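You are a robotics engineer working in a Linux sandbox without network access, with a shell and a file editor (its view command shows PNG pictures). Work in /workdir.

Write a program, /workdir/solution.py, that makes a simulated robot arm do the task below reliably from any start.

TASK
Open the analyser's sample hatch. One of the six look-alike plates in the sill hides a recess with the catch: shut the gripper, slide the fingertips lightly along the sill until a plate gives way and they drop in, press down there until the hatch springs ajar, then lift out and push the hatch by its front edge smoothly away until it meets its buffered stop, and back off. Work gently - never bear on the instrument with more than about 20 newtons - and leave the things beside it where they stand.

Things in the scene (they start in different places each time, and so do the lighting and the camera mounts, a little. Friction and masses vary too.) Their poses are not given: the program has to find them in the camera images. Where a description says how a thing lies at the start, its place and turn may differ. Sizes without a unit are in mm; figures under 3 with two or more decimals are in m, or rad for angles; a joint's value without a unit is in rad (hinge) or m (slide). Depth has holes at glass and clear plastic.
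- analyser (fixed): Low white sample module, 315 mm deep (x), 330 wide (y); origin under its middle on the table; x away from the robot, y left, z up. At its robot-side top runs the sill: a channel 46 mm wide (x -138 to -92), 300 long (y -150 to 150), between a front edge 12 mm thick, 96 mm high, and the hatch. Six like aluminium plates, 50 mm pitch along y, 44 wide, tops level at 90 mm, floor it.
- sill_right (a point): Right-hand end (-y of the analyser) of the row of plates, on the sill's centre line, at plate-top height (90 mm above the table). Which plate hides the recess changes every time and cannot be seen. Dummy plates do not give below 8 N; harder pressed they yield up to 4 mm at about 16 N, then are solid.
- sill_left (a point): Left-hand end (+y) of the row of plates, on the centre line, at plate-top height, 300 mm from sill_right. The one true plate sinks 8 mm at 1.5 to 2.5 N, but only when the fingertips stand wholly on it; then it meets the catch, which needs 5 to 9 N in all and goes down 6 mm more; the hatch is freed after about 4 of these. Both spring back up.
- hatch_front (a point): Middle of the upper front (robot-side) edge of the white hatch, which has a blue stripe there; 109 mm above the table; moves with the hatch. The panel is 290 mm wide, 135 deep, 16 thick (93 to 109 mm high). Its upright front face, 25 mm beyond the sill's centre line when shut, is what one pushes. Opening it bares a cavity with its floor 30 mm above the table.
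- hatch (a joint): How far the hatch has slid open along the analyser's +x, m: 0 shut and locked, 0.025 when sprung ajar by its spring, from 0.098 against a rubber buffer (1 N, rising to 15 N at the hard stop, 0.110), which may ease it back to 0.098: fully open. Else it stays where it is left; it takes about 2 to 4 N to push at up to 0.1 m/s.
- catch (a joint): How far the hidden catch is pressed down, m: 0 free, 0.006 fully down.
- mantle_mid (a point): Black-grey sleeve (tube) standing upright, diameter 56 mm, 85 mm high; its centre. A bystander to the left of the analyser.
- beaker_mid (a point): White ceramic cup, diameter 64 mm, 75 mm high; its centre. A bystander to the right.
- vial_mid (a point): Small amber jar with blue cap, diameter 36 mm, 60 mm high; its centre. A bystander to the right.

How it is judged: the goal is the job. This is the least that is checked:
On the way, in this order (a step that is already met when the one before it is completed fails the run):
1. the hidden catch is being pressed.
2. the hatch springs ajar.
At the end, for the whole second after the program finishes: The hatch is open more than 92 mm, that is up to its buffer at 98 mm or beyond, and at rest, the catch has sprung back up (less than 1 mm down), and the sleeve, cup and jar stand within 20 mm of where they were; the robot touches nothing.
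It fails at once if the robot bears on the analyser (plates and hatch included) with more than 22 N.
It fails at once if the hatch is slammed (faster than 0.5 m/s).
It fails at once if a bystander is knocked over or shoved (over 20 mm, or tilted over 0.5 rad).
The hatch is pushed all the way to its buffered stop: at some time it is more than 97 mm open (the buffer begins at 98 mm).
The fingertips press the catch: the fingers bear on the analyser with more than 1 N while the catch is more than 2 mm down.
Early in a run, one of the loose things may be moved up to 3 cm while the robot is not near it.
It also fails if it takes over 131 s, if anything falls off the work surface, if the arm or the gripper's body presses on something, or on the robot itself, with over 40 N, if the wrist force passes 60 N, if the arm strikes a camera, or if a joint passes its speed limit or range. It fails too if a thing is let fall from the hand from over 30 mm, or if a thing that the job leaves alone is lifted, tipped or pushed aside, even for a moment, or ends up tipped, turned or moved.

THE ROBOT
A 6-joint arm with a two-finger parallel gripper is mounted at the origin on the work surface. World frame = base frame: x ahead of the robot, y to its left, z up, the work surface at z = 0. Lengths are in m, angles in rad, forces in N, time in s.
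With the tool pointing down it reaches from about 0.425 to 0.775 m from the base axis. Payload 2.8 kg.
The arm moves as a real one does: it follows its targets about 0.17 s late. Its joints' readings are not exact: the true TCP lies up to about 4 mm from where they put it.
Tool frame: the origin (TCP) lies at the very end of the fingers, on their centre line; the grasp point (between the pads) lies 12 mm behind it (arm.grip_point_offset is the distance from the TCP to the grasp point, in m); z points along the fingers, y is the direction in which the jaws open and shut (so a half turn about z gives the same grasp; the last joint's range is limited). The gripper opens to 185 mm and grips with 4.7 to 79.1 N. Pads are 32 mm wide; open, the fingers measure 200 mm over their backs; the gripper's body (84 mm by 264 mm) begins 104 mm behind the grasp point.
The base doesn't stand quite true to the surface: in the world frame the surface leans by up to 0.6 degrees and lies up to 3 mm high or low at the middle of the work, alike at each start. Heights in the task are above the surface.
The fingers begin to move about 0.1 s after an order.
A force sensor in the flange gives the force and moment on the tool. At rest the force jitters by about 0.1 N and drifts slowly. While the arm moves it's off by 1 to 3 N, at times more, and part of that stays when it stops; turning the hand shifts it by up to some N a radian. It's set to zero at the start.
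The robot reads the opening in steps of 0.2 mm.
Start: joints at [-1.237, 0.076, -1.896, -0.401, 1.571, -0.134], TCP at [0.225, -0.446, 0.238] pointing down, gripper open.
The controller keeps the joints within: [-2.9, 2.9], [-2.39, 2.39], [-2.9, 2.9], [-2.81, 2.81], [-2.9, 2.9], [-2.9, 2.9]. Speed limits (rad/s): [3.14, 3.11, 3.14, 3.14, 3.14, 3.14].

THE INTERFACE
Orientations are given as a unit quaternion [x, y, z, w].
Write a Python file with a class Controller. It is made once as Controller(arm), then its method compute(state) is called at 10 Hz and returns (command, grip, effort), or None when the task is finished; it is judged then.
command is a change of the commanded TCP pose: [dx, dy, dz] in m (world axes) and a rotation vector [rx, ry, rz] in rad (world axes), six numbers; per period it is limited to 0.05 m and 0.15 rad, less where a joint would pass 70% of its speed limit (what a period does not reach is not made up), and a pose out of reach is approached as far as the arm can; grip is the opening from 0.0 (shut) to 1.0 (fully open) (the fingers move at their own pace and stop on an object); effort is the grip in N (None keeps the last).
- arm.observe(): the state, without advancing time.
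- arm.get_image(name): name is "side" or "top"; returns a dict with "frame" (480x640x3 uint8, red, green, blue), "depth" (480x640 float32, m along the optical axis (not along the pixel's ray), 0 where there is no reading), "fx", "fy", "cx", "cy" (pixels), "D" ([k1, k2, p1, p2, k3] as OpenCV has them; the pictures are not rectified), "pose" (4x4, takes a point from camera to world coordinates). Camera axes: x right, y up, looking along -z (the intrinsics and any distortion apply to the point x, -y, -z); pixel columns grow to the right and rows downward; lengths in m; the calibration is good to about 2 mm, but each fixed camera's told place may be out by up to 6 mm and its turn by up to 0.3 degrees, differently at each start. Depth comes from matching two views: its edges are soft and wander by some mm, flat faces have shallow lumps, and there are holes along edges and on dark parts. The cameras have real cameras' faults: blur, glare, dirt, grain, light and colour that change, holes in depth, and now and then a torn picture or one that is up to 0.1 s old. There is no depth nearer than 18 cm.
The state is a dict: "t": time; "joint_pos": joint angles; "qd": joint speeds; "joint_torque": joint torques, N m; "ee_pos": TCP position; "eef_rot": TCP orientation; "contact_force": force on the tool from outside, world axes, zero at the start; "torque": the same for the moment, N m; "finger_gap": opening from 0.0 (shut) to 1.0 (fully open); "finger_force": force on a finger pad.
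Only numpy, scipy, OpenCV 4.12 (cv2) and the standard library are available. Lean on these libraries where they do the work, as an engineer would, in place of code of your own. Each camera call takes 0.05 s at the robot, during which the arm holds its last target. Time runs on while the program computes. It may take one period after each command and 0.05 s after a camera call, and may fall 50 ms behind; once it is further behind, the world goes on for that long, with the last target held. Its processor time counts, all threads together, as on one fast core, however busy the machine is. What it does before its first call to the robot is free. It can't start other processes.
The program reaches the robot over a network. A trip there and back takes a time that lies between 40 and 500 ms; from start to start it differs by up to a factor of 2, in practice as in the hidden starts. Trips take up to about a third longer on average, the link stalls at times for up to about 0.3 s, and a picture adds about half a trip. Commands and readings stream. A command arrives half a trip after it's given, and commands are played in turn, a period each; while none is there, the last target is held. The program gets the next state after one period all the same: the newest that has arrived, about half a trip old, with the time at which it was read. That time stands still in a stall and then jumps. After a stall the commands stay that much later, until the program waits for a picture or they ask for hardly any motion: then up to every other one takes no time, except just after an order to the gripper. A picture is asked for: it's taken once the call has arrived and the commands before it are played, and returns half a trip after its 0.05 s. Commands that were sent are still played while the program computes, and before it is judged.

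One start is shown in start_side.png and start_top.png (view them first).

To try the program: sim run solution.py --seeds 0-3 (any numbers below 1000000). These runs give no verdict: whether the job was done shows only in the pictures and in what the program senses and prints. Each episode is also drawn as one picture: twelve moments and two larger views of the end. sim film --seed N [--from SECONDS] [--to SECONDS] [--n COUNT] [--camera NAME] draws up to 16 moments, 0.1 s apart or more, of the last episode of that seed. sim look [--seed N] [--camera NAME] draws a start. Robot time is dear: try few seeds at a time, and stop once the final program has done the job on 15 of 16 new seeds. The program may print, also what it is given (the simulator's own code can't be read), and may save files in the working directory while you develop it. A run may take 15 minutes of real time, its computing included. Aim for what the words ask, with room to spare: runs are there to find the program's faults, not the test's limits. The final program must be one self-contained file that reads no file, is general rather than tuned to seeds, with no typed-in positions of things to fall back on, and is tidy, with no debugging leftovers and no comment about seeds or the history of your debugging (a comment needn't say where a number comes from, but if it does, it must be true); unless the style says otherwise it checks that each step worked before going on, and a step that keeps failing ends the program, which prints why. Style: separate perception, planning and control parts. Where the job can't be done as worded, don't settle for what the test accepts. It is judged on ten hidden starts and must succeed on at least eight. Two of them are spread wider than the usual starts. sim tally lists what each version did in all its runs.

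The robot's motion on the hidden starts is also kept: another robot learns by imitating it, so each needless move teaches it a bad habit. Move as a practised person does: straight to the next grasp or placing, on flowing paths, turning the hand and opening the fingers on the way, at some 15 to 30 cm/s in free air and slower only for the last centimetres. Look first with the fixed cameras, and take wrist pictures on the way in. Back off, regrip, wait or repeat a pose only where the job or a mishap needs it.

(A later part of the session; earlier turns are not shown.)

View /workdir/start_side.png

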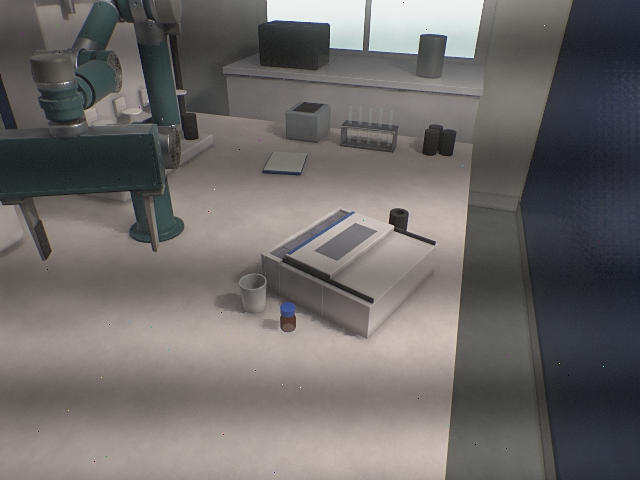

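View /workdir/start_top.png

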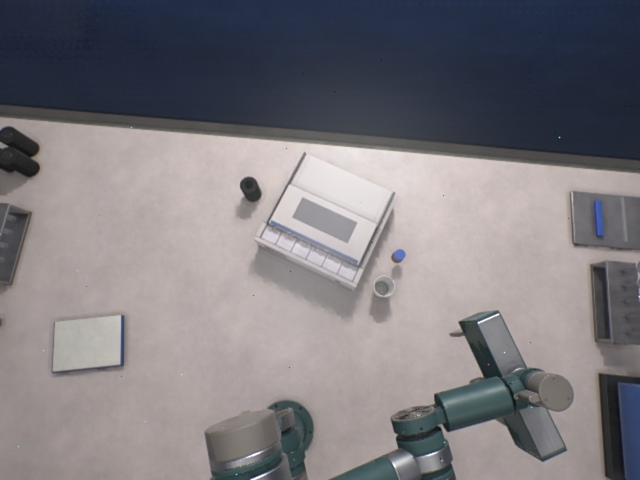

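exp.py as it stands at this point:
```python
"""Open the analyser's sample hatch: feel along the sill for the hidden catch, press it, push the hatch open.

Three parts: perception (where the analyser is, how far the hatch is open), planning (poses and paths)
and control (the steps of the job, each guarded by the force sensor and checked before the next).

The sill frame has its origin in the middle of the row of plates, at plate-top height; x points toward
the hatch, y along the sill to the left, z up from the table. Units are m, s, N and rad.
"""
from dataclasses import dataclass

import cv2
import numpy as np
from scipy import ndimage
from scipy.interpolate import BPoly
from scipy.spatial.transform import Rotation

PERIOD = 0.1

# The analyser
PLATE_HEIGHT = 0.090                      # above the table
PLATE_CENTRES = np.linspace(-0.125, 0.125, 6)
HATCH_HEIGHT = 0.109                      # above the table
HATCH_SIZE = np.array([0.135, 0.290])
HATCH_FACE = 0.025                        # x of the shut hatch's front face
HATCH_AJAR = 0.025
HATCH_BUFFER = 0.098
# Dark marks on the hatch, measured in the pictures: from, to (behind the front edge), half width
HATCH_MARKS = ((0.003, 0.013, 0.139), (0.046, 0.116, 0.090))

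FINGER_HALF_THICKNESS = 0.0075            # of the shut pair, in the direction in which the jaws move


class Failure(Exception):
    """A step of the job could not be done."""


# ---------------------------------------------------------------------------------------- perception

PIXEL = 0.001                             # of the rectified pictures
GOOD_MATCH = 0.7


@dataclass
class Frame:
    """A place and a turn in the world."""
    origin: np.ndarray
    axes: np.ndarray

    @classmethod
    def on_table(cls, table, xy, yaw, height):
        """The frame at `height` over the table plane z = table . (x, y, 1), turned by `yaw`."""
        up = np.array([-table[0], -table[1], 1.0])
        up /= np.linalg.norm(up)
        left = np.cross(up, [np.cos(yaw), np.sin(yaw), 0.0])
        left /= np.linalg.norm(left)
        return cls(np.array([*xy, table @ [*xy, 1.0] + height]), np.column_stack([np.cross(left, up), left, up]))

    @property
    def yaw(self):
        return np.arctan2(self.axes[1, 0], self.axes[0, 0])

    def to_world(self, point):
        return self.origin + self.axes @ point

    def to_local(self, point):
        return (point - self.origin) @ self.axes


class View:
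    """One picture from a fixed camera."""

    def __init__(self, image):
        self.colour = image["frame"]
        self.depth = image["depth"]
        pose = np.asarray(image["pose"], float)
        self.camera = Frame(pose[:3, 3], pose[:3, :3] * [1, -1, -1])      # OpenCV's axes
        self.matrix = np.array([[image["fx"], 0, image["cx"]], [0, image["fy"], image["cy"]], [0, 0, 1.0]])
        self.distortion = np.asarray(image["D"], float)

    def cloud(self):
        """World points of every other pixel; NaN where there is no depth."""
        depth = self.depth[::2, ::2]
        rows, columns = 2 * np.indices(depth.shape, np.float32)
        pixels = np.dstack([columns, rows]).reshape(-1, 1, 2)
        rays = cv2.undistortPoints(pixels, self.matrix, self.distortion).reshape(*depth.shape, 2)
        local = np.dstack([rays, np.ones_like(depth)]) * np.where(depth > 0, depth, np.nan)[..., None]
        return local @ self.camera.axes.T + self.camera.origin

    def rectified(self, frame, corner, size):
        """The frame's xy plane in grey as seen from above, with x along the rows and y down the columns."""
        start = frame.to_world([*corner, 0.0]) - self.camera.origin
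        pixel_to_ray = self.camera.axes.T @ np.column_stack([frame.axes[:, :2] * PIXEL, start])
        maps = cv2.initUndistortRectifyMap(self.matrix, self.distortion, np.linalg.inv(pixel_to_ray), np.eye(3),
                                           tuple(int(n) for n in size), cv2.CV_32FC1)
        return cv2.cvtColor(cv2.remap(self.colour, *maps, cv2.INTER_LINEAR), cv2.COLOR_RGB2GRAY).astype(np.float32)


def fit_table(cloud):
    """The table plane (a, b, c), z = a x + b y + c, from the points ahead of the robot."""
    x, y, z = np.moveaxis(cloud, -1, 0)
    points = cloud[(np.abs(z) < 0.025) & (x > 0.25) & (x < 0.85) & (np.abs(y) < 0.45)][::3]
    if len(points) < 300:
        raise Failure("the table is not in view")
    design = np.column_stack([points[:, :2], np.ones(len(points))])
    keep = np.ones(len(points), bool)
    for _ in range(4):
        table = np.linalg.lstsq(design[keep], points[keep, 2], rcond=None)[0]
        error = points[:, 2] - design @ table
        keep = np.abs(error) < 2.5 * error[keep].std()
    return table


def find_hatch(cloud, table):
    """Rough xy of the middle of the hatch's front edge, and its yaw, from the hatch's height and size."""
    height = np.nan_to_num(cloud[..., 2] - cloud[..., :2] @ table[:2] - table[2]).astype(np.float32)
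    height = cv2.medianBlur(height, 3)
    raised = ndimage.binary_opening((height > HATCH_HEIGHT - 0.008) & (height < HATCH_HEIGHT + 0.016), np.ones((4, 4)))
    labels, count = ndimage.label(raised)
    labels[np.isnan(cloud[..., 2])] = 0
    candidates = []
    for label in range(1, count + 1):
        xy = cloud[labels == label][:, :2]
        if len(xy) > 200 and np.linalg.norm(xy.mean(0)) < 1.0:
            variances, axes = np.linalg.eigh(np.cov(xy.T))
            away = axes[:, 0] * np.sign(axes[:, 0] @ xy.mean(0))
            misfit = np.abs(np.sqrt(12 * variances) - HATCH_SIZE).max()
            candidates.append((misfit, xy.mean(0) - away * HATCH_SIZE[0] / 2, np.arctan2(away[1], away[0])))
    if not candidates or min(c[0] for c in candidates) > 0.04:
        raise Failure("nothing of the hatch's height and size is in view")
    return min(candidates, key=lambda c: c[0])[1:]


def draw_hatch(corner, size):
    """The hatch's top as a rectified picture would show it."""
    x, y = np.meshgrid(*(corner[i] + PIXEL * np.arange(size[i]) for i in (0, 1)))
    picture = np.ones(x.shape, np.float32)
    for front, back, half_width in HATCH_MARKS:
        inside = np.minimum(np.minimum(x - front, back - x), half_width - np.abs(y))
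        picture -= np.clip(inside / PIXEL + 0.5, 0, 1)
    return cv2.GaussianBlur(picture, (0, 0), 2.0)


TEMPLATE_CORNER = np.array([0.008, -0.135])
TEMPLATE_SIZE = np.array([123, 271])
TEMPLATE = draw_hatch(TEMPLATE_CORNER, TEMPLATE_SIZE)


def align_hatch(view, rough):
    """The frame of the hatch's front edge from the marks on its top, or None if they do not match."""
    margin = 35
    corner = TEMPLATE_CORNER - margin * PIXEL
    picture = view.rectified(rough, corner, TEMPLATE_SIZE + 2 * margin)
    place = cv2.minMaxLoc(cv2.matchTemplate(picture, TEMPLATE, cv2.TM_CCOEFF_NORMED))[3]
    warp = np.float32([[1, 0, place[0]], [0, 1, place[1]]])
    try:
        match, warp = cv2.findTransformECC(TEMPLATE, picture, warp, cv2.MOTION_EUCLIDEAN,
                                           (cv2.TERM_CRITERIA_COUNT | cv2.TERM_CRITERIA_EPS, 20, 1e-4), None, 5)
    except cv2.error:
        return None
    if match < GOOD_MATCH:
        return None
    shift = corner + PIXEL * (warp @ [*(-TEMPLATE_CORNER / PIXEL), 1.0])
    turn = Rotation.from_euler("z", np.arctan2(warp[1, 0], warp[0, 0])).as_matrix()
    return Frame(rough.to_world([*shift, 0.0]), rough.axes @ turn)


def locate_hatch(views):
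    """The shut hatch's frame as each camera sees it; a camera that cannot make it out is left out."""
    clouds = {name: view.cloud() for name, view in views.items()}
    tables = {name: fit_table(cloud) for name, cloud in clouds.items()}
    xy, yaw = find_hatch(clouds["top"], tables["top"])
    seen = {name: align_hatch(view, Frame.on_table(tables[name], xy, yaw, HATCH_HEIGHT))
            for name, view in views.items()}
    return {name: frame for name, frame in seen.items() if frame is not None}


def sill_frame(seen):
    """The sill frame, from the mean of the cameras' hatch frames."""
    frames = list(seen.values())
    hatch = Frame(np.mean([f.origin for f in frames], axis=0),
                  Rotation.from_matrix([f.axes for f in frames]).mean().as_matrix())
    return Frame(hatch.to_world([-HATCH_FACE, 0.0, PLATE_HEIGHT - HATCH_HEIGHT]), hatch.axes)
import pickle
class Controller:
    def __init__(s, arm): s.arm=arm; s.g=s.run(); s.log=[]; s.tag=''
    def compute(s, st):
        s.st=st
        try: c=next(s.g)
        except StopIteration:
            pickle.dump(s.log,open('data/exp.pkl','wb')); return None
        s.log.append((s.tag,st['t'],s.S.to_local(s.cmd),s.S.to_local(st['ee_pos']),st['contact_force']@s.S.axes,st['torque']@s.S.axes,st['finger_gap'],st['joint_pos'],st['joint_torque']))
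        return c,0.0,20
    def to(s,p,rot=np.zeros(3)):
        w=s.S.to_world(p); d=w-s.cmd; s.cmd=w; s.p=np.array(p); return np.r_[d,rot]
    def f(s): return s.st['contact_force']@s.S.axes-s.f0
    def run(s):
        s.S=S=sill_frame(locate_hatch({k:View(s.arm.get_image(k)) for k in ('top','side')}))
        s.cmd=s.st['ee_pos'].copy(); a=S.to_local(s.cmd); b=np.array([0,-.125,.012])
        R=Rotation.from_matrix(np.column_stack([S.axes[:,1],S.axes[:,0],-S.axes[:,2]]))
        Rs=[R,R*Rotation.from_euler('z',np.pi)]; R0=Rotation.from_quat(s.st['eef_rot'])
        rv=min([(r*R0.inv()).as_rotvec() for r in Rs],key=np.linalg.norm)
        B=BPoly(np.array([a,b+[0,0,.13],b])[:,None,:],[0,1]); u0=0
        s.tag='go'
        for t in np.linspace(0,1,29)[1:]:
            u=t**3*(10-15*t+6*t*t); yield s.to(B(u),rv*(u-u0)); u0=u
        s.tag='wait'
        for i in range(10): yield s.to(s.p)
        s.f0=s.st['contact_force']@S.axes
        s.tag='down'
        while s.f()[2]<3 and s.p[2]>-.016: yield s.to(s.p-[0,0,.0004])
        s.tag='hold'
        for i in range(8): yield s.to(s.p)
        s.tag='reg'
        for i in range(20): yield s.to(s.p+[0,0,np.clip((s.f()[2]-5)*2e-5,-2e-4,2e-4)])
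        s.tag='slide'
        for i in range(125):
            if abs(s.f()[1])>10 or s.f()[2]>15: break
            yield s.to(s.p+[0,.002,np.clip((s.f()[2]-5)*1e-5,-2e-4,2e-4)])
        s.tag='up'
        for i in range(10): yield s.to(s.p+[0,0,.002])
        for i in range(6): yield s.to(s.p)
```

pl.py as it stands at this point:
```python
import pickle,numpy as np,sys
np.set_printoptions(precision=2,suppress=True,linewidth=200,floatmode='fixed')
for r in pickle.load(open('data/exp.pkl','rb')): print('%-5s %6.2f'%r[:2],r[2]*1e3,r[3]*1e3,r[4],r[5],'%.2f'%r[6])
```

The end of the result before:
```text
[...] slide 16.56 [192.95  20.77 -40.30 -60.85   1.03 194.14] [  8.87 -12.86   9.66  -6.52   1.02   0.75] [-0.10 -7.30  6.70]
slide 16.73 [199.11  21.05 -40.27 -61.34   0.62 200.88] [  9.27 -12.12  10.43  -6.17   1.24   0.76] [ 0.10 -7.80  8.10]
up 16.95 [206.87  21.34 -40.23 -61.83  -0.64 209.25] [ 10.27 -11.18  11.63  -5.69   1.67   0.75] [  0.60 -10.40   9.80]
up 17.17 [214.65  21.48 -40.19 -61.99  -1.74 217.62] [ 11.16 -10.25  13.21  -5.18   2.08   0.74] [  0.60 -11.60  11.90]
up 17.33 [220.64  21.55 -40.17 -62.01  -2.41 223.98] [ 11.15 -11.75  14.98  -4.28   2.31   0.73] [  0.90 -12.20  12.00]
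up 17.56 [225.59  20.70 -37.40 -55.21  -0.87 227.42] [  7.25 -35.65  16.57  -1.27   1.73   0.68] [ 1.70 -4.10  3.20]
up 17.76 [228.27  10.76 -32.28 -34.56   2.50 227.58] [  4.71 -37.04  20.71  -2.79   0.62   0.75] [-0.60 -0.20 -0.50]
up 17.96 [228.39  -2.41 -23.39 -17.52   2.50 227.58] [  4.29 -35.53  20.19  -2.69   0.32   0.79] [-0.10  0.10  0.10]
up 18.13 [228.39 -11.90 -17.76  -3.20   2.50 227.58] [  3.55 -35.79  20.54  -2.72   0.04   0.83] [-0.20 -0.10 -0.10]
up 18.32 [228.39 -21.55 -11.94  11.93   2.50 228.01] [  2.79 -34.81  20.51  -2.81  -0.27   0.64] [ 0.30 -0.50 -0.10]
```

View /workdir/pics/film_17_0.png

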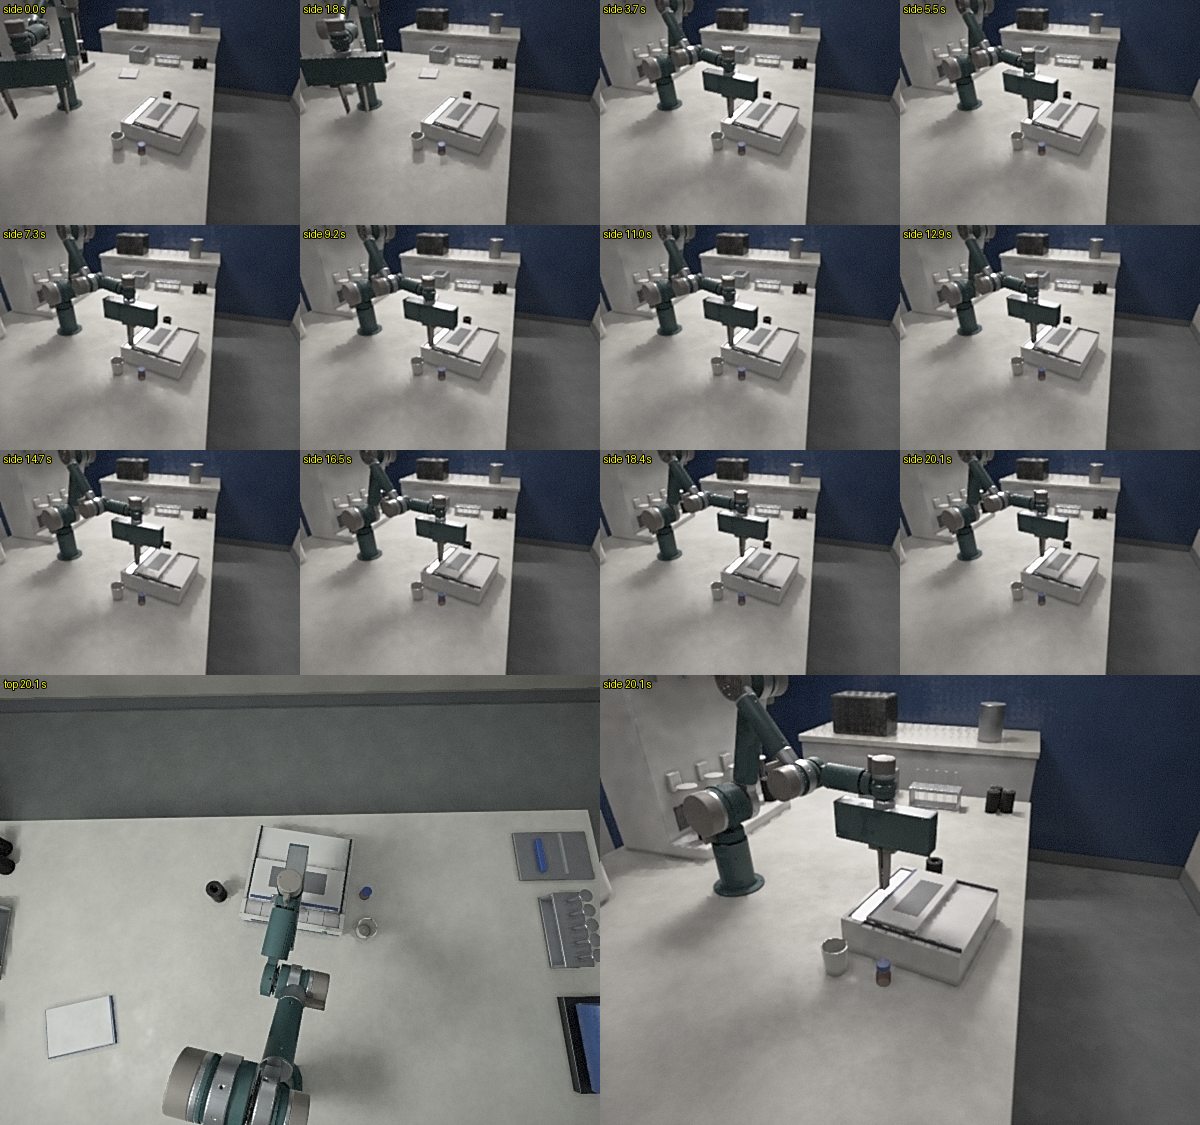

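```bash
cd /workdir; cat > kin.py <<'E'
import pickle,numpy as np
from scipy.optimize import least_squares
from scipy.spatial.transform import Rotation as Ro
np.set_printoptions(precision=4,suppress=True,linewidth=220)
L=pickle.load(open('data/exp0.pkl','rb'))
q=np.array([r[7] for r in L]); p=np.array([r[3] for r in L]); c=np.array([r[2] for r in L]); tau=np.array([r[8] for r in L]); t=np.array([r[1] for r in L]); F=np.array([r[4] for r in L])
def fk(q,x,sg):
    h,a2,a3,d4,d5,d6,e1,e2,e3=x[:9]
    q=np.atleast_2d(q)
    Rz=Ro.from_euler('z',q[:,0]); A=Rz*Ro.from_euler('y',q[:,1]); B=A*Ro.from_euler('y',-q[:,2]); C=B*Ro.from_euler('y',q[:,3])
    D=C*Ro.from_euler('z',sg*q[:,4])
    return Rz.apply([e1,d4,h])+A.apply([0,0,a2])+B.apply([e2,0,a3])+C.apply([e3,0,d5])+D.apply([0,-sg*d6,0]),D
if __name__=='__main__':
  print(q[0],q[36])
  for sg in (1,-1):
    def res(x):
        P=fk(q,x,sg)[0]; R=Ro.from_rotvec(x[12:15]); 
        return np.r_[(R.apply(P-x[9:12])-p).ravel(),(P[0]-[0.22531531,-0.44581764,0.23771261])*.1,x[6:9]*1e-3]
    r=least_squares(res,[.2,.4,.4,0,.1,.3,0,0,0,.5,-.05,.09,0,0,.18]); print(sg,r.x,np.abs(r.fun).max())
E
python3 kin.py; python3 -c "import mujoco"
```

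```text
[-1.237   0.0768 -1.8964 -0.4005  1.5708 -0.134 ] [-0.4717  0.3897 -2.0812 -0.8947  1.5613  1.2864]
1 [ 0.2636  0.3639  0.2775  0.0668  0.2123  0.2797 -0.     -0.     -0.      0.5167 -0.0566  0.0884  0.0049 -0.0084  0.1872] 3.4827919992430627e-10
-1 [ 0.2628  0.3639  0.2774  0.0668  0.2143 -0.2774 -0.0018  0.0001  0.5563  0.5167 -0.0565  0.0885  0.0049 -0.0082  0.1871] 0.0005563258313649706
```

```bash
cd /workdir; cat > kin2.py <<'E'
from kin import *
X=np.array([0.2636,0.3639,0.2775,0.0668,0.2123,0.2797,0,0,0,0.5167,-0.0566,0.0884,0.0049,-0.0084,0.1872])
def res(x):
    P=fk(q,x,1)[0]; R=Ro.from_rotvec(x[12:15]); 
    return np.r_[(R.apply(P-x[9:12])-p).ravel(),(P[0]-[0.22531531,-0.44581764,0.23771261])*.1,x[6:9]*1e-3]
X=least_squares(res,X).x; print(np.round(X,6).tolist())
R=Ro.from_rotvec(X[12:15])
def loc(q5):
    P,D=fk(q5,X,1); return np.r_[R.apply(P[0]-X[9:12]),R.apply(D.apply([0,-1,0])[0])[:2]]
qc=[]
for i in range(len(L)):
    qc.append(least_squares(lambda z:loc(z)-np.r_[c[i],0,0],q[i,:5],xtol=1e-12).x)
qc=np.array(qc)
J=np.array([(loc(q[80,:5]+1e-6*e)-loc(q[80,:5]))/1e-6 for e in np.eye(5)]).T; print(J)
for i in range(36,len(L),2):
    j=lambda k: np.array([np.interp(t[i]-k,t,qc[:,a]) for a in range(5)])
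    print(L[i][0],'%.2f'%t[i],np.round((qc[i-5]-q[i,:5])*1e3,2),np.round(tau[i,:5],2),np.round(F[i]-F[36],1))
E
python3 kin2.py
```

```text
[0.26358, 0.36394, 0.2775, 0.06682, 0.21233, 0.27965, -0.0, -0.0, -0.0, 0.516694, -0.056556, 0.088446, 0.004877, -0.008378, 0.18722]
[[ 0.0847 -0.1643  0.4837 -0.2677  0.0785]
 [ 0.5185  0.0522 -0.1444  0.0799  0.2684]
 [ 0.0036 -0.5225  0.3745 -0.2127 -0.0005]
 [ 0.0078 -0.9598  0.9598 -0.9598  0.2806]
 [-0.0072  0.2806 -0.2806  0.2806  0.9598]]
wait 4.36 [-0.37  1.36 -2.09 -2.91  1.88] [  5.04 -16.38   7.76  -8.18  -0.8 ] [0. 0. 0.]
down 4.57 [-0.38  1.23 -2.04 -2.9   1.89] [  5.05 -16.36   7.77  -8.17  -0.79] [ 0.  -0.2  0.1]
down 4.77 [-0.38  1.2  -2.03 -2.9   1.9 ] [  5.04 -16.35   7.76  -8.18  -0.79] [-0.2 -0.3 -0.1]
down 4.96 [-0.38  1.15 -2.01 -2.9   1.89] [  5.04 -15.93   7.64  -8.37  -0.8 ] [-0.1 -0.1  0.1]
down 5.13 [-0.39  2.03 -2.48 -4.07  1.9 ] [  5.02 -16.13   7.67  -8.19  -0.8 ] [-0.3 -0.5  0. ]
down 5.36 [-0.4   1.79 -2.35 -3.89  1.9 ] [  4.97 -16.32   7.68  -8.2   -0.81] [-0.1 -0.2  0.5]
down 5.57 [-0.41  1.75 -2.3  -3.78  1.89] [  4.91 -16.33   7.64  -8.21  -0.8 ] [-0.1 -0.6  0.2]
down 5.72 [-0.42  2.26 -2.58 -4.55  1.89] [  4.86 -16.34   7.62  -8.19  -0.8 ] [ 0.1 -0.2 -0.1]
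down 5.97 [-0.44  1.78 -2.3  -3.79  1.89] [  4.76 -16.37   7.58  -8.19  -0.81] [ 0.2 -0.5  0.4]
down 6.14 [-0.46  2.04 -2.42 -4.17  1.9 ] [  4.67 -16.4    7.55  -8.19  -0.81] [-0.  -0.1  0.1]
down 6.35 [-0.46  1.96 -2.37 -4.05  1.9 ] [  4.55 -16.41   7.52  -8.2   -0.81] [ 0.1 -0.   0.3]
down 6.56 [-0.47  1.89 -2.32 -3.92  1.89] [  4.41 -16.45   7.48  -8.2   -0.8 ] [-0.  -0.5 -0.1]
down 6.76 [-0.48  1.9  -2.32 -3.93  1.89] [  4.26 -16.47   7.45  -8.2   -0.82] [-0.1 -0.1  0.3]
down 6.96 [-0.5   1.9  -2.31 -3.93  1.9 ] [  4.09 -16.49   7.42  -8.19  -0.81] [-0.2 -0.   0.1]
down 7.15 [-0.51  2.   -2.35 -4.05  1.89] [  3.93 -16.52   7.4   -8.2   -0.82] [-0.3 -0.   0.1]
down 7.35 [-0.52  2.01 -2.34 -4.05  1.9 ] [  3.73 -16.55   7.35  -8.19  -0.82] [0.2 0.2 0.4]
down 7.56 [-0.53  1.93 -2.29 -3.94  1.9 ] [  3.51 -16.57   7.33  -8.19  -0.82] [ 0.3 -0.1  0.1]
down 7.76 [-0.54  1.94 -2.28 -3.93  1.9 ] [  3.27 -16.59   7.3   -8.19  -0.82] [ 0.2  0.2 -0. ]
down 7.97 [-0.56  1.86 -2.23 -3.8   1.9 ] [  3.02 -16.62   7.26  -8.2   -0.82] [ 0.2 -0.1  0. ]
hold 8.14 [-0.58  2.57 -2.35 -4.2   1.91] [  2.82 -13.52   7.28  -8.26  -0.82] [-6.5  1.6  9.3]
hold 8.37 [-0.59  3.04 -2.06 -3.95  1.92] [  2.8  -12.97   7.43  -8.3   -0.82] [-7.5  1.3 10. ]
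hold 8.56 [-0.6   3.31 -2.11 -4.18  1.93] [  2.78 -12.97   7.48  -8.26  -0.82] [-8.1  1.7 11.4]
hold 8.76 [-0.6   2.67 -1.77 -3.19  1.93] [  2.78 -12.6    7.46  -8.28  -0.82] [-8.6  1.8 11.7]
reg 8.94 [-0.6   2.64 -1.73 -3.07  1.93] [  2.77 -12.54   7.47  -8.28  -0.83] [-8.5  1.6 11.6]
reg 9.17 [-0.6   2.64 -1.72 -3.06  1.94] [  2.78 -12.53   7.46  -8.3   -0.83] [-8.8  1.6 11.7]
reg 9.35 [-0.6   2.64 -1.72 -3.06  1.94] [  2.78 -12.79   7.51  -8.25  -0.83] [-8.6  1.6 11.6]
reg 9.57 [-0.59  1.96 -1.4  -2.06  1.94] [  2.78 -14.9    8.    -7.58  -0.83] [-8.7  1.7 11.9]
reg 9.74 [-0.59  1.28 -1.08 -1.06  1.94] [  2.79 -16.85   8.46  -6.88  -0.82] [-9.2  1.6 11.7]
reg 9.97 [-0.59  0.61 -0.76 -0.07  1.94] [  2.8  -19.34   9.06  -5.96  -0.83] [-8.9  1.5 11.4]
reg 10.13 [-0.58 -0.07 -0.44  0.94  1.94] [  2.8  -21.19   9.52  -5.27  -0.82] [-8.6  1.4 11.6]
reg 10.32 [-0.58 -0.75 -0.11  1.93  1.94] [  2.81 -23.32  10.05  -4.48  -0.82] [-8.9  1.7 11.9]
reg 10.54 [-0.57 -1.43  0.21  2.93  1.93] [  2.82 -25.68  10.63  -3.6   -0.82] [-8.7  1.7 11.7]
reg 10.75 [-0.57 -2.1   0.53  3.92  1.93] [  2.83 -28.01  11.2   -2.74  -0.82] [-9.1  1.7 11.6]
slide 10.94 [-0.56 -2.78  0.82  4.82  1.93] [  2.84 -30.19  11.74  -2.12  -0.82] [-6.8  1.1 11.8]
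slide 11.16 [-0.56 -3.46  1.09  5.66  1.92] [  2.84 -32.62  12.36  -1.61  -0.82] [-5.   0.6 11.9]
slide 11.33 [-0.55 -3.31  1.38  6.02  1.91] [  3.84 -30.99  12.64  -1.36  -0.82] [-3.   0.1 11.1]
slide 11.56 [ 4.18 -3.55 -0.67  5.31  6.54] [  8.86 -31.43   9.77  -1.51   1.04] [-4.1 -6.7 10.2]
slide 11.75 [ 6.45 -3.64 -2.65  4.86  8.6 ] [  9.94 -31.45   6.72  -1.86   1.6 ] [-1.2 -9.3  8.1]
slide 11.96 [ 4.21 -3.54 -3.66  2.27  6.18] [  6.93 -35.23   5.19  -1.85   1.58] [ 1.2 -3.4  2.8]
slide 12.12 [ 3.52 -1.35 -2.61 -1.5   2.63] [  5.46 -35.35   6.8   -2.54   1.03] [ 0.6 -1.5  0.9]
slide 12.34 [ 2.04  0.2  -2.24 -3.19  1.74] [  5.08 -36.06   7.19  -3.     0.78] [-0.  -0.2  0. ]
slide 12.54 [ 2.41  0.85 -2.56 -4.19  1.79] [  5.19 -36.04   7.18  -3.89   0.74] [ 0.1 -0.2 -0. ]
slide 12.75 [ 2.33  1.1  -2.57 -5.28  1.84] [  5.18 -36.05   7.19  -5.57   0.72] [-0.3 -0.6  0.3]
slide 12.97 [ 1.77  1.21 -2.44 -6.35  1.88] [  5.18 -36.04   7.19  -8.13   0.71] [ 0.3 -0.8  0.4]
slide 13.13 [ 3.04  1.18 -2.67 -5.32  1.94] [  5.16 -36.01   7.18  -8.17   0.73] [-0.1 -0.5  0.4]
slide 13.35 [ 2.4   1.24 -2.52 -4.2   1.98] [  5.16 -36.     7.18  -8.18   0.75] [ 0.  -0.6  0.2]
slide 13.55 [ 2.42  1.28 -2.48 -3.84  2.03] [  5.17 -35.98   7.17  -8.19   0.79] [-0.3 -0.2 -0.1]
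slide 13.77 [ 1.8   1.33 -2.36 -3.63  2.07] [  5.17 -35.95   7.17  -8.19   0.85] [ 0.  -0.5  0.2]
slide 13.95 [ 2.45  1.33 -2.42 -3.66  2.13] [  5.16 -35.93   7.16  -8.19   0.92] [-0.7 -0.5  0.1]
slide 14.13 [ 3.09  1.36 -2.47 -3.73  1.74] [  5.14 -35.92   7.15  -8.18   0.79] [-0.  -0.3 -0.1]
slide 14.36 [ 2.15  1.4  -2.32 -3.63  1.79] [  5.16 -35.9    7.15  -8.18   0.77] [-0.1 -0.7 -0.2]
slide 14.55 [ 2.55  1.48 -2.4  -3.55  1.87] [  5.4  -35.62   6.95  -8.07   0.75] [-0.1 -1.   0.4]
slide 14.77 [ 2.05  1.57 -2.41 -3.42  1.98] [  5.78 -35.15   6.63  -7.87   0.76] [ 0.2 -1.4  1.3]
slide 14.93 [ 3.39  1.71 -2.51 -3.48  2.08] [  6.07 -34.48   6.38  -7.72   0.8 ] [ 0.2 -2.3  1.5]
slide 15.17 [ 2.12  1.87 -2.4  -3.4   2.18] [  6.41 -33.06   6.11  -7.56   0.91] [-0.6 -2.8  2.5]
slide 15.33 [ 3.31  2.03 -2.32 -3.54  2.25] [  6.48 -31.68   6.08  -7.52   0.99] [-0.1 -2.9  2.3]
slide 15.56 [ 2.29  2.22 -2.21 -3.56  2.32] [  6.55 -29.26   6.    -7.48   1.14] [ 0.  -3.7  2.7]
slide 15.76 [ 2.2   2.44 -2.09 -3.67  2.36] [  6.41 -26.47   6.12  -7.54   1.29] [ 0.8 -2.5  2.4]
slide 15.97 [ 1.72  2.68 -1.92 -3.79  2.15] [  6.07 -22.82   6.46  -7.66   1.27] [ 0.1 -1.7  1.3]
slide 16.14 [ 2.56  3.02 -1.67 -3.86  1.61] [  5.73 -19.     7.08  -7.79   1.08] [ 0.2 -1.4  1.1]
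slide 16.32 [ 3.68  3.42 -1.36 -3.89  1.66] [  5.78 -14.33   8.08  -7.92   1.02] [-0.2 -1.6  1.2]
slide 16.56 [ 3.49  2.97 -1.05 -2.33  2.16] [  8.87 -12.86   9.66  -6.52   1.02] [-0.1 -7.3  6.7]
slide 16.73 [ 5.05  3.25 -0.56 -1.83  2.63] [  9.27 -12.12  10.43  -6.17   1.24] [ 0.1 -7.8  8.1]
up 16.95 [ 5.01  3.51  0.07 -1.17  3.95] [ 10.27 -11.18  11.63  -5.69   1.67] [  0.6 -10.4   9.8]
up 17.17 [ 4.94  3.74  0.92 -0.44  5.1 ] [ 11.16 -10.25  13.21  -5.18   2.08] [  0.6 -11.6  11.9]
up 17.33 [6.67 4.01 1.94 0.32 5.83] [ 11.15 -11.75  14.98  -4.28   2.31] [  0.9 -12.2  12. ]
up 17.56 [ 1.76 -5.59  4.25  9.04  4.3 ] [  7.25 -35.65  16.57  -1.27   1.73] [ 1.7 -4.1  3.2]
up 17.76 [-0.86 -5.94  4.37  3.94  0.93] [  4.71 -37.04  20.71  -2.79   0.62] [-0.6 -0.2 -0.5]
up 17.96 [-0.94 -2.92  0.9   2.46  0.93] [  4.29 -35.53  20.19  -2.69   0.32] [-0.1  0.1  0.1]
up 18.13 [-0.89 -3.41  0.86  3.71  0.93] [  3.55 -35.79  20.54  -2.72   0.04] [-0.2 -0.1 -0.1]
up 18.32 [-0.85 -3.59  0.78  4.16  0.93] [  2.79 -34.81  20.51  -2.81  -0.27] [ 0.3 -0.5 -0.1]
```

```bash
cd /workdir; python3 - <<'E'
s=open('exp.py').read()
s=s.replace("        Rs=[R,","        R=Rotation.from_rotvec(S.axes@[.08,.06,0])*R\n        Rs=[R,")
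s=s.replace("b=np.array([0,-.125,.012])","b=np.array([0,-.122,.012])")
i=s.index("        s.tag='hold'")
s=s[:i]+'''        zs=S.to_local(s.st['ee_pos'])[2]; s.tag='lift'
        for i in range(18): yield s.to([0,s.p[1],zs+.0015-off])
        s.tag='lay'
        for i in range(35): yield s.to([0,s.p[1],max(s.p[2]-.0003,zs-.0002-off)])
        s.tag='slide'
        for i in range(122):
            f=s.f(); z=S.to_local(s.st['ee_pos'])[2]
            if np.linalg.norm(f)>18: break
            zs+=np.clip(z-zs,-3e-5,3e-5)
            yield s.to([0,s.p[1]+.002,zs-off-.0003])
        s.tag='up'
        for i in range(8): yield s.to(s.p+[0,0,.002])
'''
s=s.replace("        s.tag='down'","        off=S.to_local(s.st['ee_pos'])[2]-s.p[2]; print(off)\n        s.tag='down'")
open('exp.py','w').write(s)
E
sim run exp.py --seeds 0; cp data/exp.pkl data/exp1.pkl
cat > pl.py <<'E'
import pickle,numpy as np,sys
np.set_printoptions(precision=2,suppress=True,linewidth=200,floatmode='fixed')
L=pickle.load(open(sys.argv[1],'rb'))
for r in L[int(sys.argv[2])::int(sys.argv[3])]: print('%-5s %6.2f'%r[:2],r[2][1:]*1e3,r[3]*1e3,r[4]-L[37][4],'%.1f'%np.linalg.norm(r[4]-L[37][4]),r[8])
E
python3 pl.py data/exp1.pkl 62 1
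```

```text
seed 0: ran (17.87 s)
  peaks (forces smoothed over 0.04 s; joint_speed as a share of its limit): {'wrist_N': 19.37, 'joint_speed': 0.33}
  printed:
    0.0008137766091952207
seed 0 drawn, picture: /workdir/pics/film_18_0.png
1 run
down    6.96 [-122.00    2.00] [   0.28 -122.19    5.04] [-0.19 -0.10 -0.03] 0.2 [ -4.10 -17.37   8.20  -8.02   0.91   0.44]
down    7.05 [-122.00    1.60] [   0.28 -122.19    4.68] [ 0.03 -0.36  0.11] 0.4 [ -4.38 -17.39   8.18  -8.02   0.91   0.43]
down    7.15 [-122.00    1.20] [   0.28 -122.18    4.28] [-0.21 -0.10 -0.02] 0.2 [ -4.70 -17.39   8.18  -8.03   0.91   0.40]
down    7.26 [-122.00    0.80] [   0.28 -122.18    3.84] [-0.18 -0.10 -0.08] 0.2 [ -5.06 -17.40   8.16  -8.03   0.90   0.38]
down    7.35 [-122.00    0.40] [   0.29 -122.18    3.48] [0.22 0.14 0.20] 0.3 [ -5.35 -17.42   8.14  -8.02   0.90   0.36]
down    7.42 [-122.00    0.00] [   0.28 -122.17    3.17] [-0.09 -0.10 -0.29] 0.3 [ -5.32 -17.43   8.13  -8.01   0.91   0.34]
down    7.56 [-122.00   -0.40] [   0.24 -122.45    2.64] [ 0.40 -0.17 -0.06] 0.4 [ -4.50 -17.44   8.12  -8.02   0.90   0.30]
down    7.65 [-122.00   -0.80] [   0.24 -122.51    2.27] [ 0.22 -0.18  0.25] 0.4 [ -4.56 -17.43   8.09  -8.01   0.90   0.27]
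lift    7.76 [-122.00    2.67] [   0.33 -122.53    1.98] [-1.84  0.95  3.54] 4.1 [ -4.52 -16.28   7.85  -7.94   0.89   0.24]
lift    7.86 [-122.00    2.67] [   0.40 -122.55    1.84] [-5.56  1.73  8.86] 10.6 [ -4.46 -14.05   7.75  -8.05   0.89   0.23]
lift    7.97 [-122.00    2.67] [   0.41 -122.55    1.57] [-6.17  1.83  9.20] 11.2 [ -4.48 -13.59   7.85  -8.14   0.90   0.22]
lift    8.07 [-122.00    2.67] [   0.42 -122.55    1.21] [-6.60  2.04  9.93] 12.1 [ -4.48 -13.58   7.82  -8.14   0.90   0.22]
lift    8.14 [-122.00    2.67] [   0.40 -122.55    0.98] [-6.01  1.80 10.16] 11.9 [ -4.47 -16.12   8.40  -7.66   0.89   0.22]
lift    8.26 [-122.00    2.67] [   0.41 -122.55    1.00] [-5.92  1.94 10.43] 12.2 [ -4.42 -31.94  12.89  -2.57   0.90   0.23]
lift    8.37 [-122.00    2.67] [   0.28 -122.51    1.04] [-1.53  0.20  9.98] 10.1 [ -4.40 -32.45  14.31  -1.24   0.90   0.23]
lift    8.46 [-122.00    2.67] [   0.25 -122.51    1.31] [-0.25  0.17  9.86] 9.9 [ -4.40 -31.57  14.69  -0.93   0.90   0.24]
lift    8.56 [-122.00    2.67] [   0.23 -122.50    1.41] [0.53 0.02 9.77] 9.8 [ -4.41 -31.80  14.84  -0.78   0.90   0.24]
lift    8.65 [-122.00    2.67] [   0.22 -122.50    1.42] [ 0.70 -0.35  9.45] 9.5 [ -4.41 -31.91  14.88  -0.73   0.90   0.24]
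lift    8.76 [-122.00    2.67] [   0.22 -122.49    1.43] [ 0.65 -0.04  9.64] 9.7 [ -4.41 -31.92  14.90  -0.70   0.90   0.24]
lift    8.86 [-122.00    2.67] [   0.22 -122.50    1.43] [ 0.73 -0.30  9.40] 9.4 [ -4.41 -31.91  14.90  -0.70   0.89   0.23]
lift    8.94 [-122.00    2.67] [   0.23 -122.50    1.44] [ 0.93 -0.25  9.51] 9.6 [ -4.42 -31.92  14.90  -0.69   0.89   0.24]
lift    9.00 [-122.00    2.67] [   0.23 -122.50    1.44] [ 0.61 -0.19  9.48] 9.5 [ -4.41 -31.91  14.91  -0.70   0.90   0.24]
lift    9.17 [-122.00    2.67] [   0.22 -122.50    1.43] [ 0.65 -0.25  9.63] 9.7 [ -4.41 -31.92  14.90  -0.70   0.89   0.23]
lift    9.24 [-122.00    2.67] [   0.23 -122.50    1.44] [ 0.58 -0.25  9.55] 9.6 [ -4.41 -31.91  14.91  -0.69   0.90   0.24]
lift    9.35 [-122.00    2.67] [   0.22 -122.50    1.44] [ 0.80 -0.30  9.51] 9.5 [ -4.41 -31.92  14.90  -0.70   0.89   0.24]
lift    9.45 [-122.00    2.67] [   0.22 -122.50    1.44] [ 0.70 -0.22  9.43] 9.5 [ -4.41 -31.92  14.90  -0.69   0.89   0.25]
lay     9.57 [-122.00    2.37] [   0.22 -122.50    1.43] [ 0.70 -0.20  9.75] 9.8 [ -4.41 -31.91  14.91  -0.69   0.89   0.24]
lay     9.67 [-122.00    2.07] [   0.22 -122.50    1.44] [ 0.37 -0.43  9.49] 9.5 [ -4.42 -31.91  14.89  -0.70   0.90   0.23]
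lay     9.74 [-122.00    1.77] [   0.22 -122.50    1.43] [ 0.23 -0.26  9.62] 9.6 [ -4.41 -31.92  14.91  -0.70   0.90   0.24]
lay     9.87 [-122.00    1.47] [   0.22 -122.50    1.43] [ 0.59 -0.32  9.34] 9.4 [ -4.41 -31.92  14.90  -0.70   0.90   0.23]
lay     9.97 [-122.00    1.17] [   0.22 -122.50    1.43] [ 0.50 -0.40  9.30] 9.3 [ -4.40 -31.18  14.70  -0.88   0.89   0.24]
lay    10.06 [-122.00    0.97] [   0.23 -122.49    1.44] [1.00 0.05 9.68] 9.7 [ -4.42 -29.49  14.23  -1.42   0.89   0.24]
lay    10.13 [-122.00    0.97] [   0.23 -122.50    1.44] [ 0.84 -0.45  9.53] 9.6 [ -4.42 -27.90  13.75  -1.99   0.90   0.23]
lay    10.27 [-122.00    0.97] [   0.22 -122.50    1.43] [ 0.63 -0.03  9.47] 9.5 [ -4.44 -25.00  12.85  -3.13   0.89   0.24]
lay    10.32 [-122.00    0.97] [   0.22 -122.50    1.43] [ 0.47 -0.14  9.80] 9.8 [ -4.44 -23.72  12.45  -3.64   0.90   0.24]
lay    10.46 [-122.00    0.97] [   0.22 -122.50    1.43] [ 0.64 -0.37  9.84] 9.9 [ -4.44 -20.96  11.58  -4.77   0.90   0.23]
lay    10.54 [-122.00    0.97] [   0.22 -122.50    1.43] [ 0.74 -0.17  9.62] 9.6 [ -4.45 -19.86  11.20  -5.31   0.90   0.22]
lay    10.65 [-122.00    0.97] [   0.22 -122.50    1.43] [ 0.70 -0.12  9.73] 9.8 [ -4.45 -19.47  11.01  -5.63   0.89   0.23]
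lay    10.75 [-122.00    0.97] [   0.22 -122.50    1.43] [ 0.33 -0.14  9.54] 9.5 [ -4.44 -19.40  10.96  -5.71   0.90   0.23]
lay    10.86 [-122.00    0.97] [   0.23 -122.50    1.44] [ 0.80 -0.26  9.67] 9.7 [ -4.45 -19.37  10.95  -5.76   0.89   0.24]
lay    10.94 [-122.00    0.97] [   0.23 -122.50    1.44] [ 0.77 -0.34  9.66] 9.7 [ -4.44 -19.37  10.94  -5.77   0.90   0.23]
lay    11.07 [-122.00    0.97] [   0.22 -122.50    1.43] [ 0.66 -0.09  9.55] 9.6 [ -4.44 -19.35  10.95  -5.76   0.89   0.23]
lay    11.16 [-122.00    0.97] [   0.22 -122.50    1.44] [ 0.45 -0.33  9.70] 9.7 [ -4.44 -19.35  10.95  -5.77   0.90   0.23]
lay    11.26 [-122.00    0.97] [   0.22 -122.50    1.43] [ 0.61 -0.49  9.65] 9.7 [ -4.45 -19.35  10.94  -5.77   0.90   0.23]
lay    11.33 [-122.00    0.97] [   0.22 -122.50    1.43] [ 0.60 -0.26  9.61] 9.6 [ -4.45 -19.36  10.94  -5.77   0.90   0.23]
lay    11.45 [-122.00    0.97] [   0.23 -122.50    1.44] [ 0.46 -0.17  9.63] 9.6 [ -4.44 -19.36  10.95  -5.77   0.90   0.23]
lay    11.56 [-122.00    0.97] [   0.23 -122.50    1.44] [ 0.62 -0.42  9.81] 9.8 [ -4.45 -19.37  10.95  -5.77   0.90   0.22]
lay    11.64 [-122.00    0.97] [   0.23 -122.50    1.44] [ 0.41 -0.45  9.76] 9.8 [ -4.45 -19.36  10.95  -5.77   0.89   0.22]
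lay    11.75 [-122.00    0.97] [   0.22 -122.50    1.43] [ 0.77 -0.43  9.64] 9.7 [ -4.44 -19.36  10.94  -5.78   0.89   0.22]
lay    11.87 [-122.00    0.97] [   0.22 -122.50    1.43] [ 0.48 -0.48  9.80] 9.8 [ -4.45 -19.35  10.95  -5.78   0.90   0.23]
lay    11.96 [-122.00    0.97] [   0.22 -122.49    1.43] [ 0.74 -0.24  9.61] 9.6 [ -4.45 -19.36  10.94  -5.77   0.90   0.23]
lay    12.05 [-122.00    0.97] [   0.23 -122.50    1.44] [ 0.43 -0.28  9.58] 9.6 [ -4.45 -19.36  10.94  -5.76   0.89   0.23]
lay    12.12 [-122.00    0.97] [   0.22 -122.50    1.44] [ 0.74 -0.36  9.68] 9.7 [ -4.46 -19.36  10.94  -5.76   0.90   0.23]
lay    12.27 [-122.00    0.97] [   0.22 -122.50    1.43] [ 0.63 -0.69  9.61] 9.7 [ -4.45 -19.36  10.95  -5.76   0.90   0.23]
lay    12.34 [-122.00    0.97] [   0.23 -122.50    1.44] [ 0.81 -0.36  9.47] 9.5 [ -4.45 -19.36  10.94  -5.77   0.90   0.23]
lay    12.47 [-122.00    0.97] [   0.22 -122.50    1.43] [ 0.65 -0.08  9.67] 9.7 [ -4.45 -19.36  10.94  -5.76   0.90   0.23]
lay    12.54 [-122.00    0.97] [   0.22 -122.50    1.43] [ 0.68 -0.37  9.50] 9.5 [ -4.44 -19.36  10.94  -5.77   0.89   0.22]
lay    12.61 [-122.00    0.97] [   0.22 -122.50    1.44] [ 0.69 -0.37  9.64] 9.7 [ -4.45 -19.35  10.95  -5.77   0.89   0.23]
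lay    12.75 [-122.00    0.97] [   0.22 -122.50    1.44] [ 0.55 -0.35  9.73] 9.7 [ -4.45 -19.35  10.94  -5.76   0.90   0.22]
lay    12.85 [-122.00    0.97] [   0.23 -122.50    1.44] [ 0.56 -0.30  9.63] 9.7 [ -4.46 -19.35  10.94  -5.77   0.90   0.23]
lay    12.97 [-122.00    0.97] [   0.22 -122.50    1.44] [ 0.67 -0.42  9.75] 9.8 [ -4.44 -19.35  10.95  -5.77   0.89   0.22]
slide  13.05 [-120.00    0.84] [   0.23 -122.50    1.44] [ 0.65 -0.26  9.63] 9.7 [ -4.45 -19.35  10.94  -5.77   0.89   0.23]
slide  13.13 [-118.00    0.81] [   0.22 -122.50    1.43] [ 0.53 -0.15  9.84] 9.9 [ -4.45 -19.35  10.95  -5.77   0.90   0.23]
slide  13.22 [-116.00    0.78] [   0.22 -122.50    1.44] [ 0.63 -0.25  9.66] 9.7 [ -4.45 -19.36  10.94  -5.77   0.90   0.23]
slide  13.35 [-114.00    0.75] [   0.23 -122.50    1.44] [ 0.69 -0.25  9.75] 9.8 [ -4.46 -19.36  10.95  -5.77   0.89   0.23]
slide  13.43 [-112.00    0.72] [   0.23 -122.50    1.44] [ 0.45 -0.17  9.72] 9.7 [ -3.49 -19.50  10.67  -5.85   0.90   0.30]
slide  13.55 [-110.00    0.69] [   0.27 -122.51    1.47] [-0.61  0.25  9.55] 9.6 [  2.48 -20.69   8.61  -6.22   0.98   0.74]
slide  13.65 [-108.00    0.66] [   0.36 -122.44    1.51] [-2.59 -1.45  9.24] 9.7 [  6.38 -22.32   6.37  -6.75   1.02   0.68]
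slide  13.77 [-106.00    0.63] [   0.45 -122.19    1.55] [-3.90 -8.56  9.36] 13.3 [ 10.19 -24.34   5.28  -6.57   1.63   0.62]
slide  13.82 [-104.00    0.60] [   0.62 -121.74    1.59] [-2.31 -8.65  9.11] 12.8 [ 10.27 -25.20   4.72  -6.11   1.60   0.62]
slide  13.95 [-102.00    0.57] [   1.01 -119.71    1.60] [-1.64 -8.94  9.30] 13.0 [ 10.00 -27.44   3.78  -5.60   1.76   0.65]
slide  14.06 [-100.00    0.54] [   1.16 -117.75    1.47] [-0.54 -8.76  9.42] 12.9 [ 10.02 -29.20   3.41  -5.35   1.89   0.66]
slide  14.13 [-98.00   0.51] [   1.20 -116.36    1.33] [-0.15 -9.34  9.39] 13.2 [ 10.11 -30.39   3.23  -5.25   1.97   0.66]
slide  14.26 [-96.00   0.48] [   1.23 -114.03    1.08] [ -0.06 -10.05   9.67] 13.9 [ 10.31 -32.30   2.99  -5.11   2.13   0.66]
slide  14.36 [-94.00   0.45] [   1.24 -112.16    0.98] [ -0.08 -10.23   9.77] 14.1 [ 10.43 -31.41   2.94  -5.09   2.26   0.66]
slide  14.44 [-92.00   0.42] [   1.25 -110.57    1.03] [ 0.16 -9.96  9.56] 13.8 [ 10.34 -31.00   2.99  -5.11   2.35   0.66]
slide  14.55 [-90.00   0.39] [   1.26 -108.48    1.01] [ -0.02 -10.08   9.87] 14.1 [ 10.33 -31.12   2.99  -5.12   2.49   0.66]
slide  14.66 [-88.00   0.36] [   1.25 -106.40    0.97] [ -0.23 -10.20   9.63] 14.0 [ 10.37 -31.10   2.99  -5.11   2.62   0.67]
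slide  14.77 [-86.00   0.33] [   1.25 -104.33    0.94] [ 0.19 -9.90 10.18] 14.2 [ 10.41 -31.05   2.97  -5.11   2.74   0.66]
slide  14.86 [-84.00   0.30] [   1.29 -102.64    0.95] [ -0.45 -10.94  10.32] 15.0 [ 10.69 -30.81   2.86  -5.05   2.85   0.66]
slide  14.93 [-82.00   0.27] [   1.34 -101.28    1.00] [ -0.28 -11.16  10.70] 15.5 [ 10.95 -30.55   2.74  -4.99   2.95   0.65]
slide  15.06 [-80.00   0.24] [  1.43 -98.99   1.05] [ -0.61 -11.17  11.40] 16.0 [ 11.08 -30.39   2.61  -4.90   3.10   0.64]
slide  15.17 [-78.00   0.21] [  1.54 -97.06   1.14] [ -1.24 -12.08  12.04] 17.1 [ 11.55 -29.95   2.37  -4.79   3.24   0.65]
slide  15.26 [-76.00   0.18] [  1.64 -95.43   1.22] [ -0.89 -12.80  12.34] 17.8 [ 11.82 -29.68   2.18  -4.67   3.35   0.64]
slide  15.33 [-74.00   0.18] [  1.73 -94.10   1.29] [ -0.83 -12.96  12.52] 18.0 [ 12.06 -29.45   2.04  -4.60   3.43   0.64]
up     15.46 [-74.00   2.18] [  1.88 -91.86   1.40] [ -0.67 -13.24  13.67] 19.0 [ 12.34 -29.08   1.77  -4.44   3.58   0.62]
up     15.56 [-74.00   4.18] [  2.01 -90.07   1.50] [ -0.81 -14.85  13.80] 20.3 [ 12.66 -28.81   1.56  -4.32   3.70   0.62]
up     15.66 [-74.00   6.18] [  1.99 -87.89   1.38] [  2.23 -10.85   8.40] 13.9 [ 11.38 -29.68   1.91  -4.61   3.50   0.67]
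up     15.76 [-74.00   8.18] [  1.58 -85.09   0.89] [ 2.12 -9.68  9.70] 13.9 [  9.96 -30.49   2.66  -5.06   3.41   0.67]
up     15.86 [-74.00  10.18] [  1.48 -83.11   0.75] [  0.35 -10.01   9.65] 13.9 [  9.75 -33.07   3.36  -4.36   3.51   0.65]
up     15.97 [-74.00  12.18] [  1.88 -81.55   1.81] [ 0.09 -4.42  3.99] 6.0 [  8.88 -33.93   6.59  -1.00   2.53   0.64]
up     16.07 [-74.00  14.18] [  0.61 -78.22   2.08] [ 1.31 -1.58  0.60] 2.1 [  5.60 -38.87  10.74  -2.13   1.10   0.71]
up     16.14 [-74.00  16.18] [ -0.82 -76.54   2.70] [ 0.36 -0.23 -0.52] 0.7 [  4.85 -38.30  14.98  -2.70   0.89   0.71]
```

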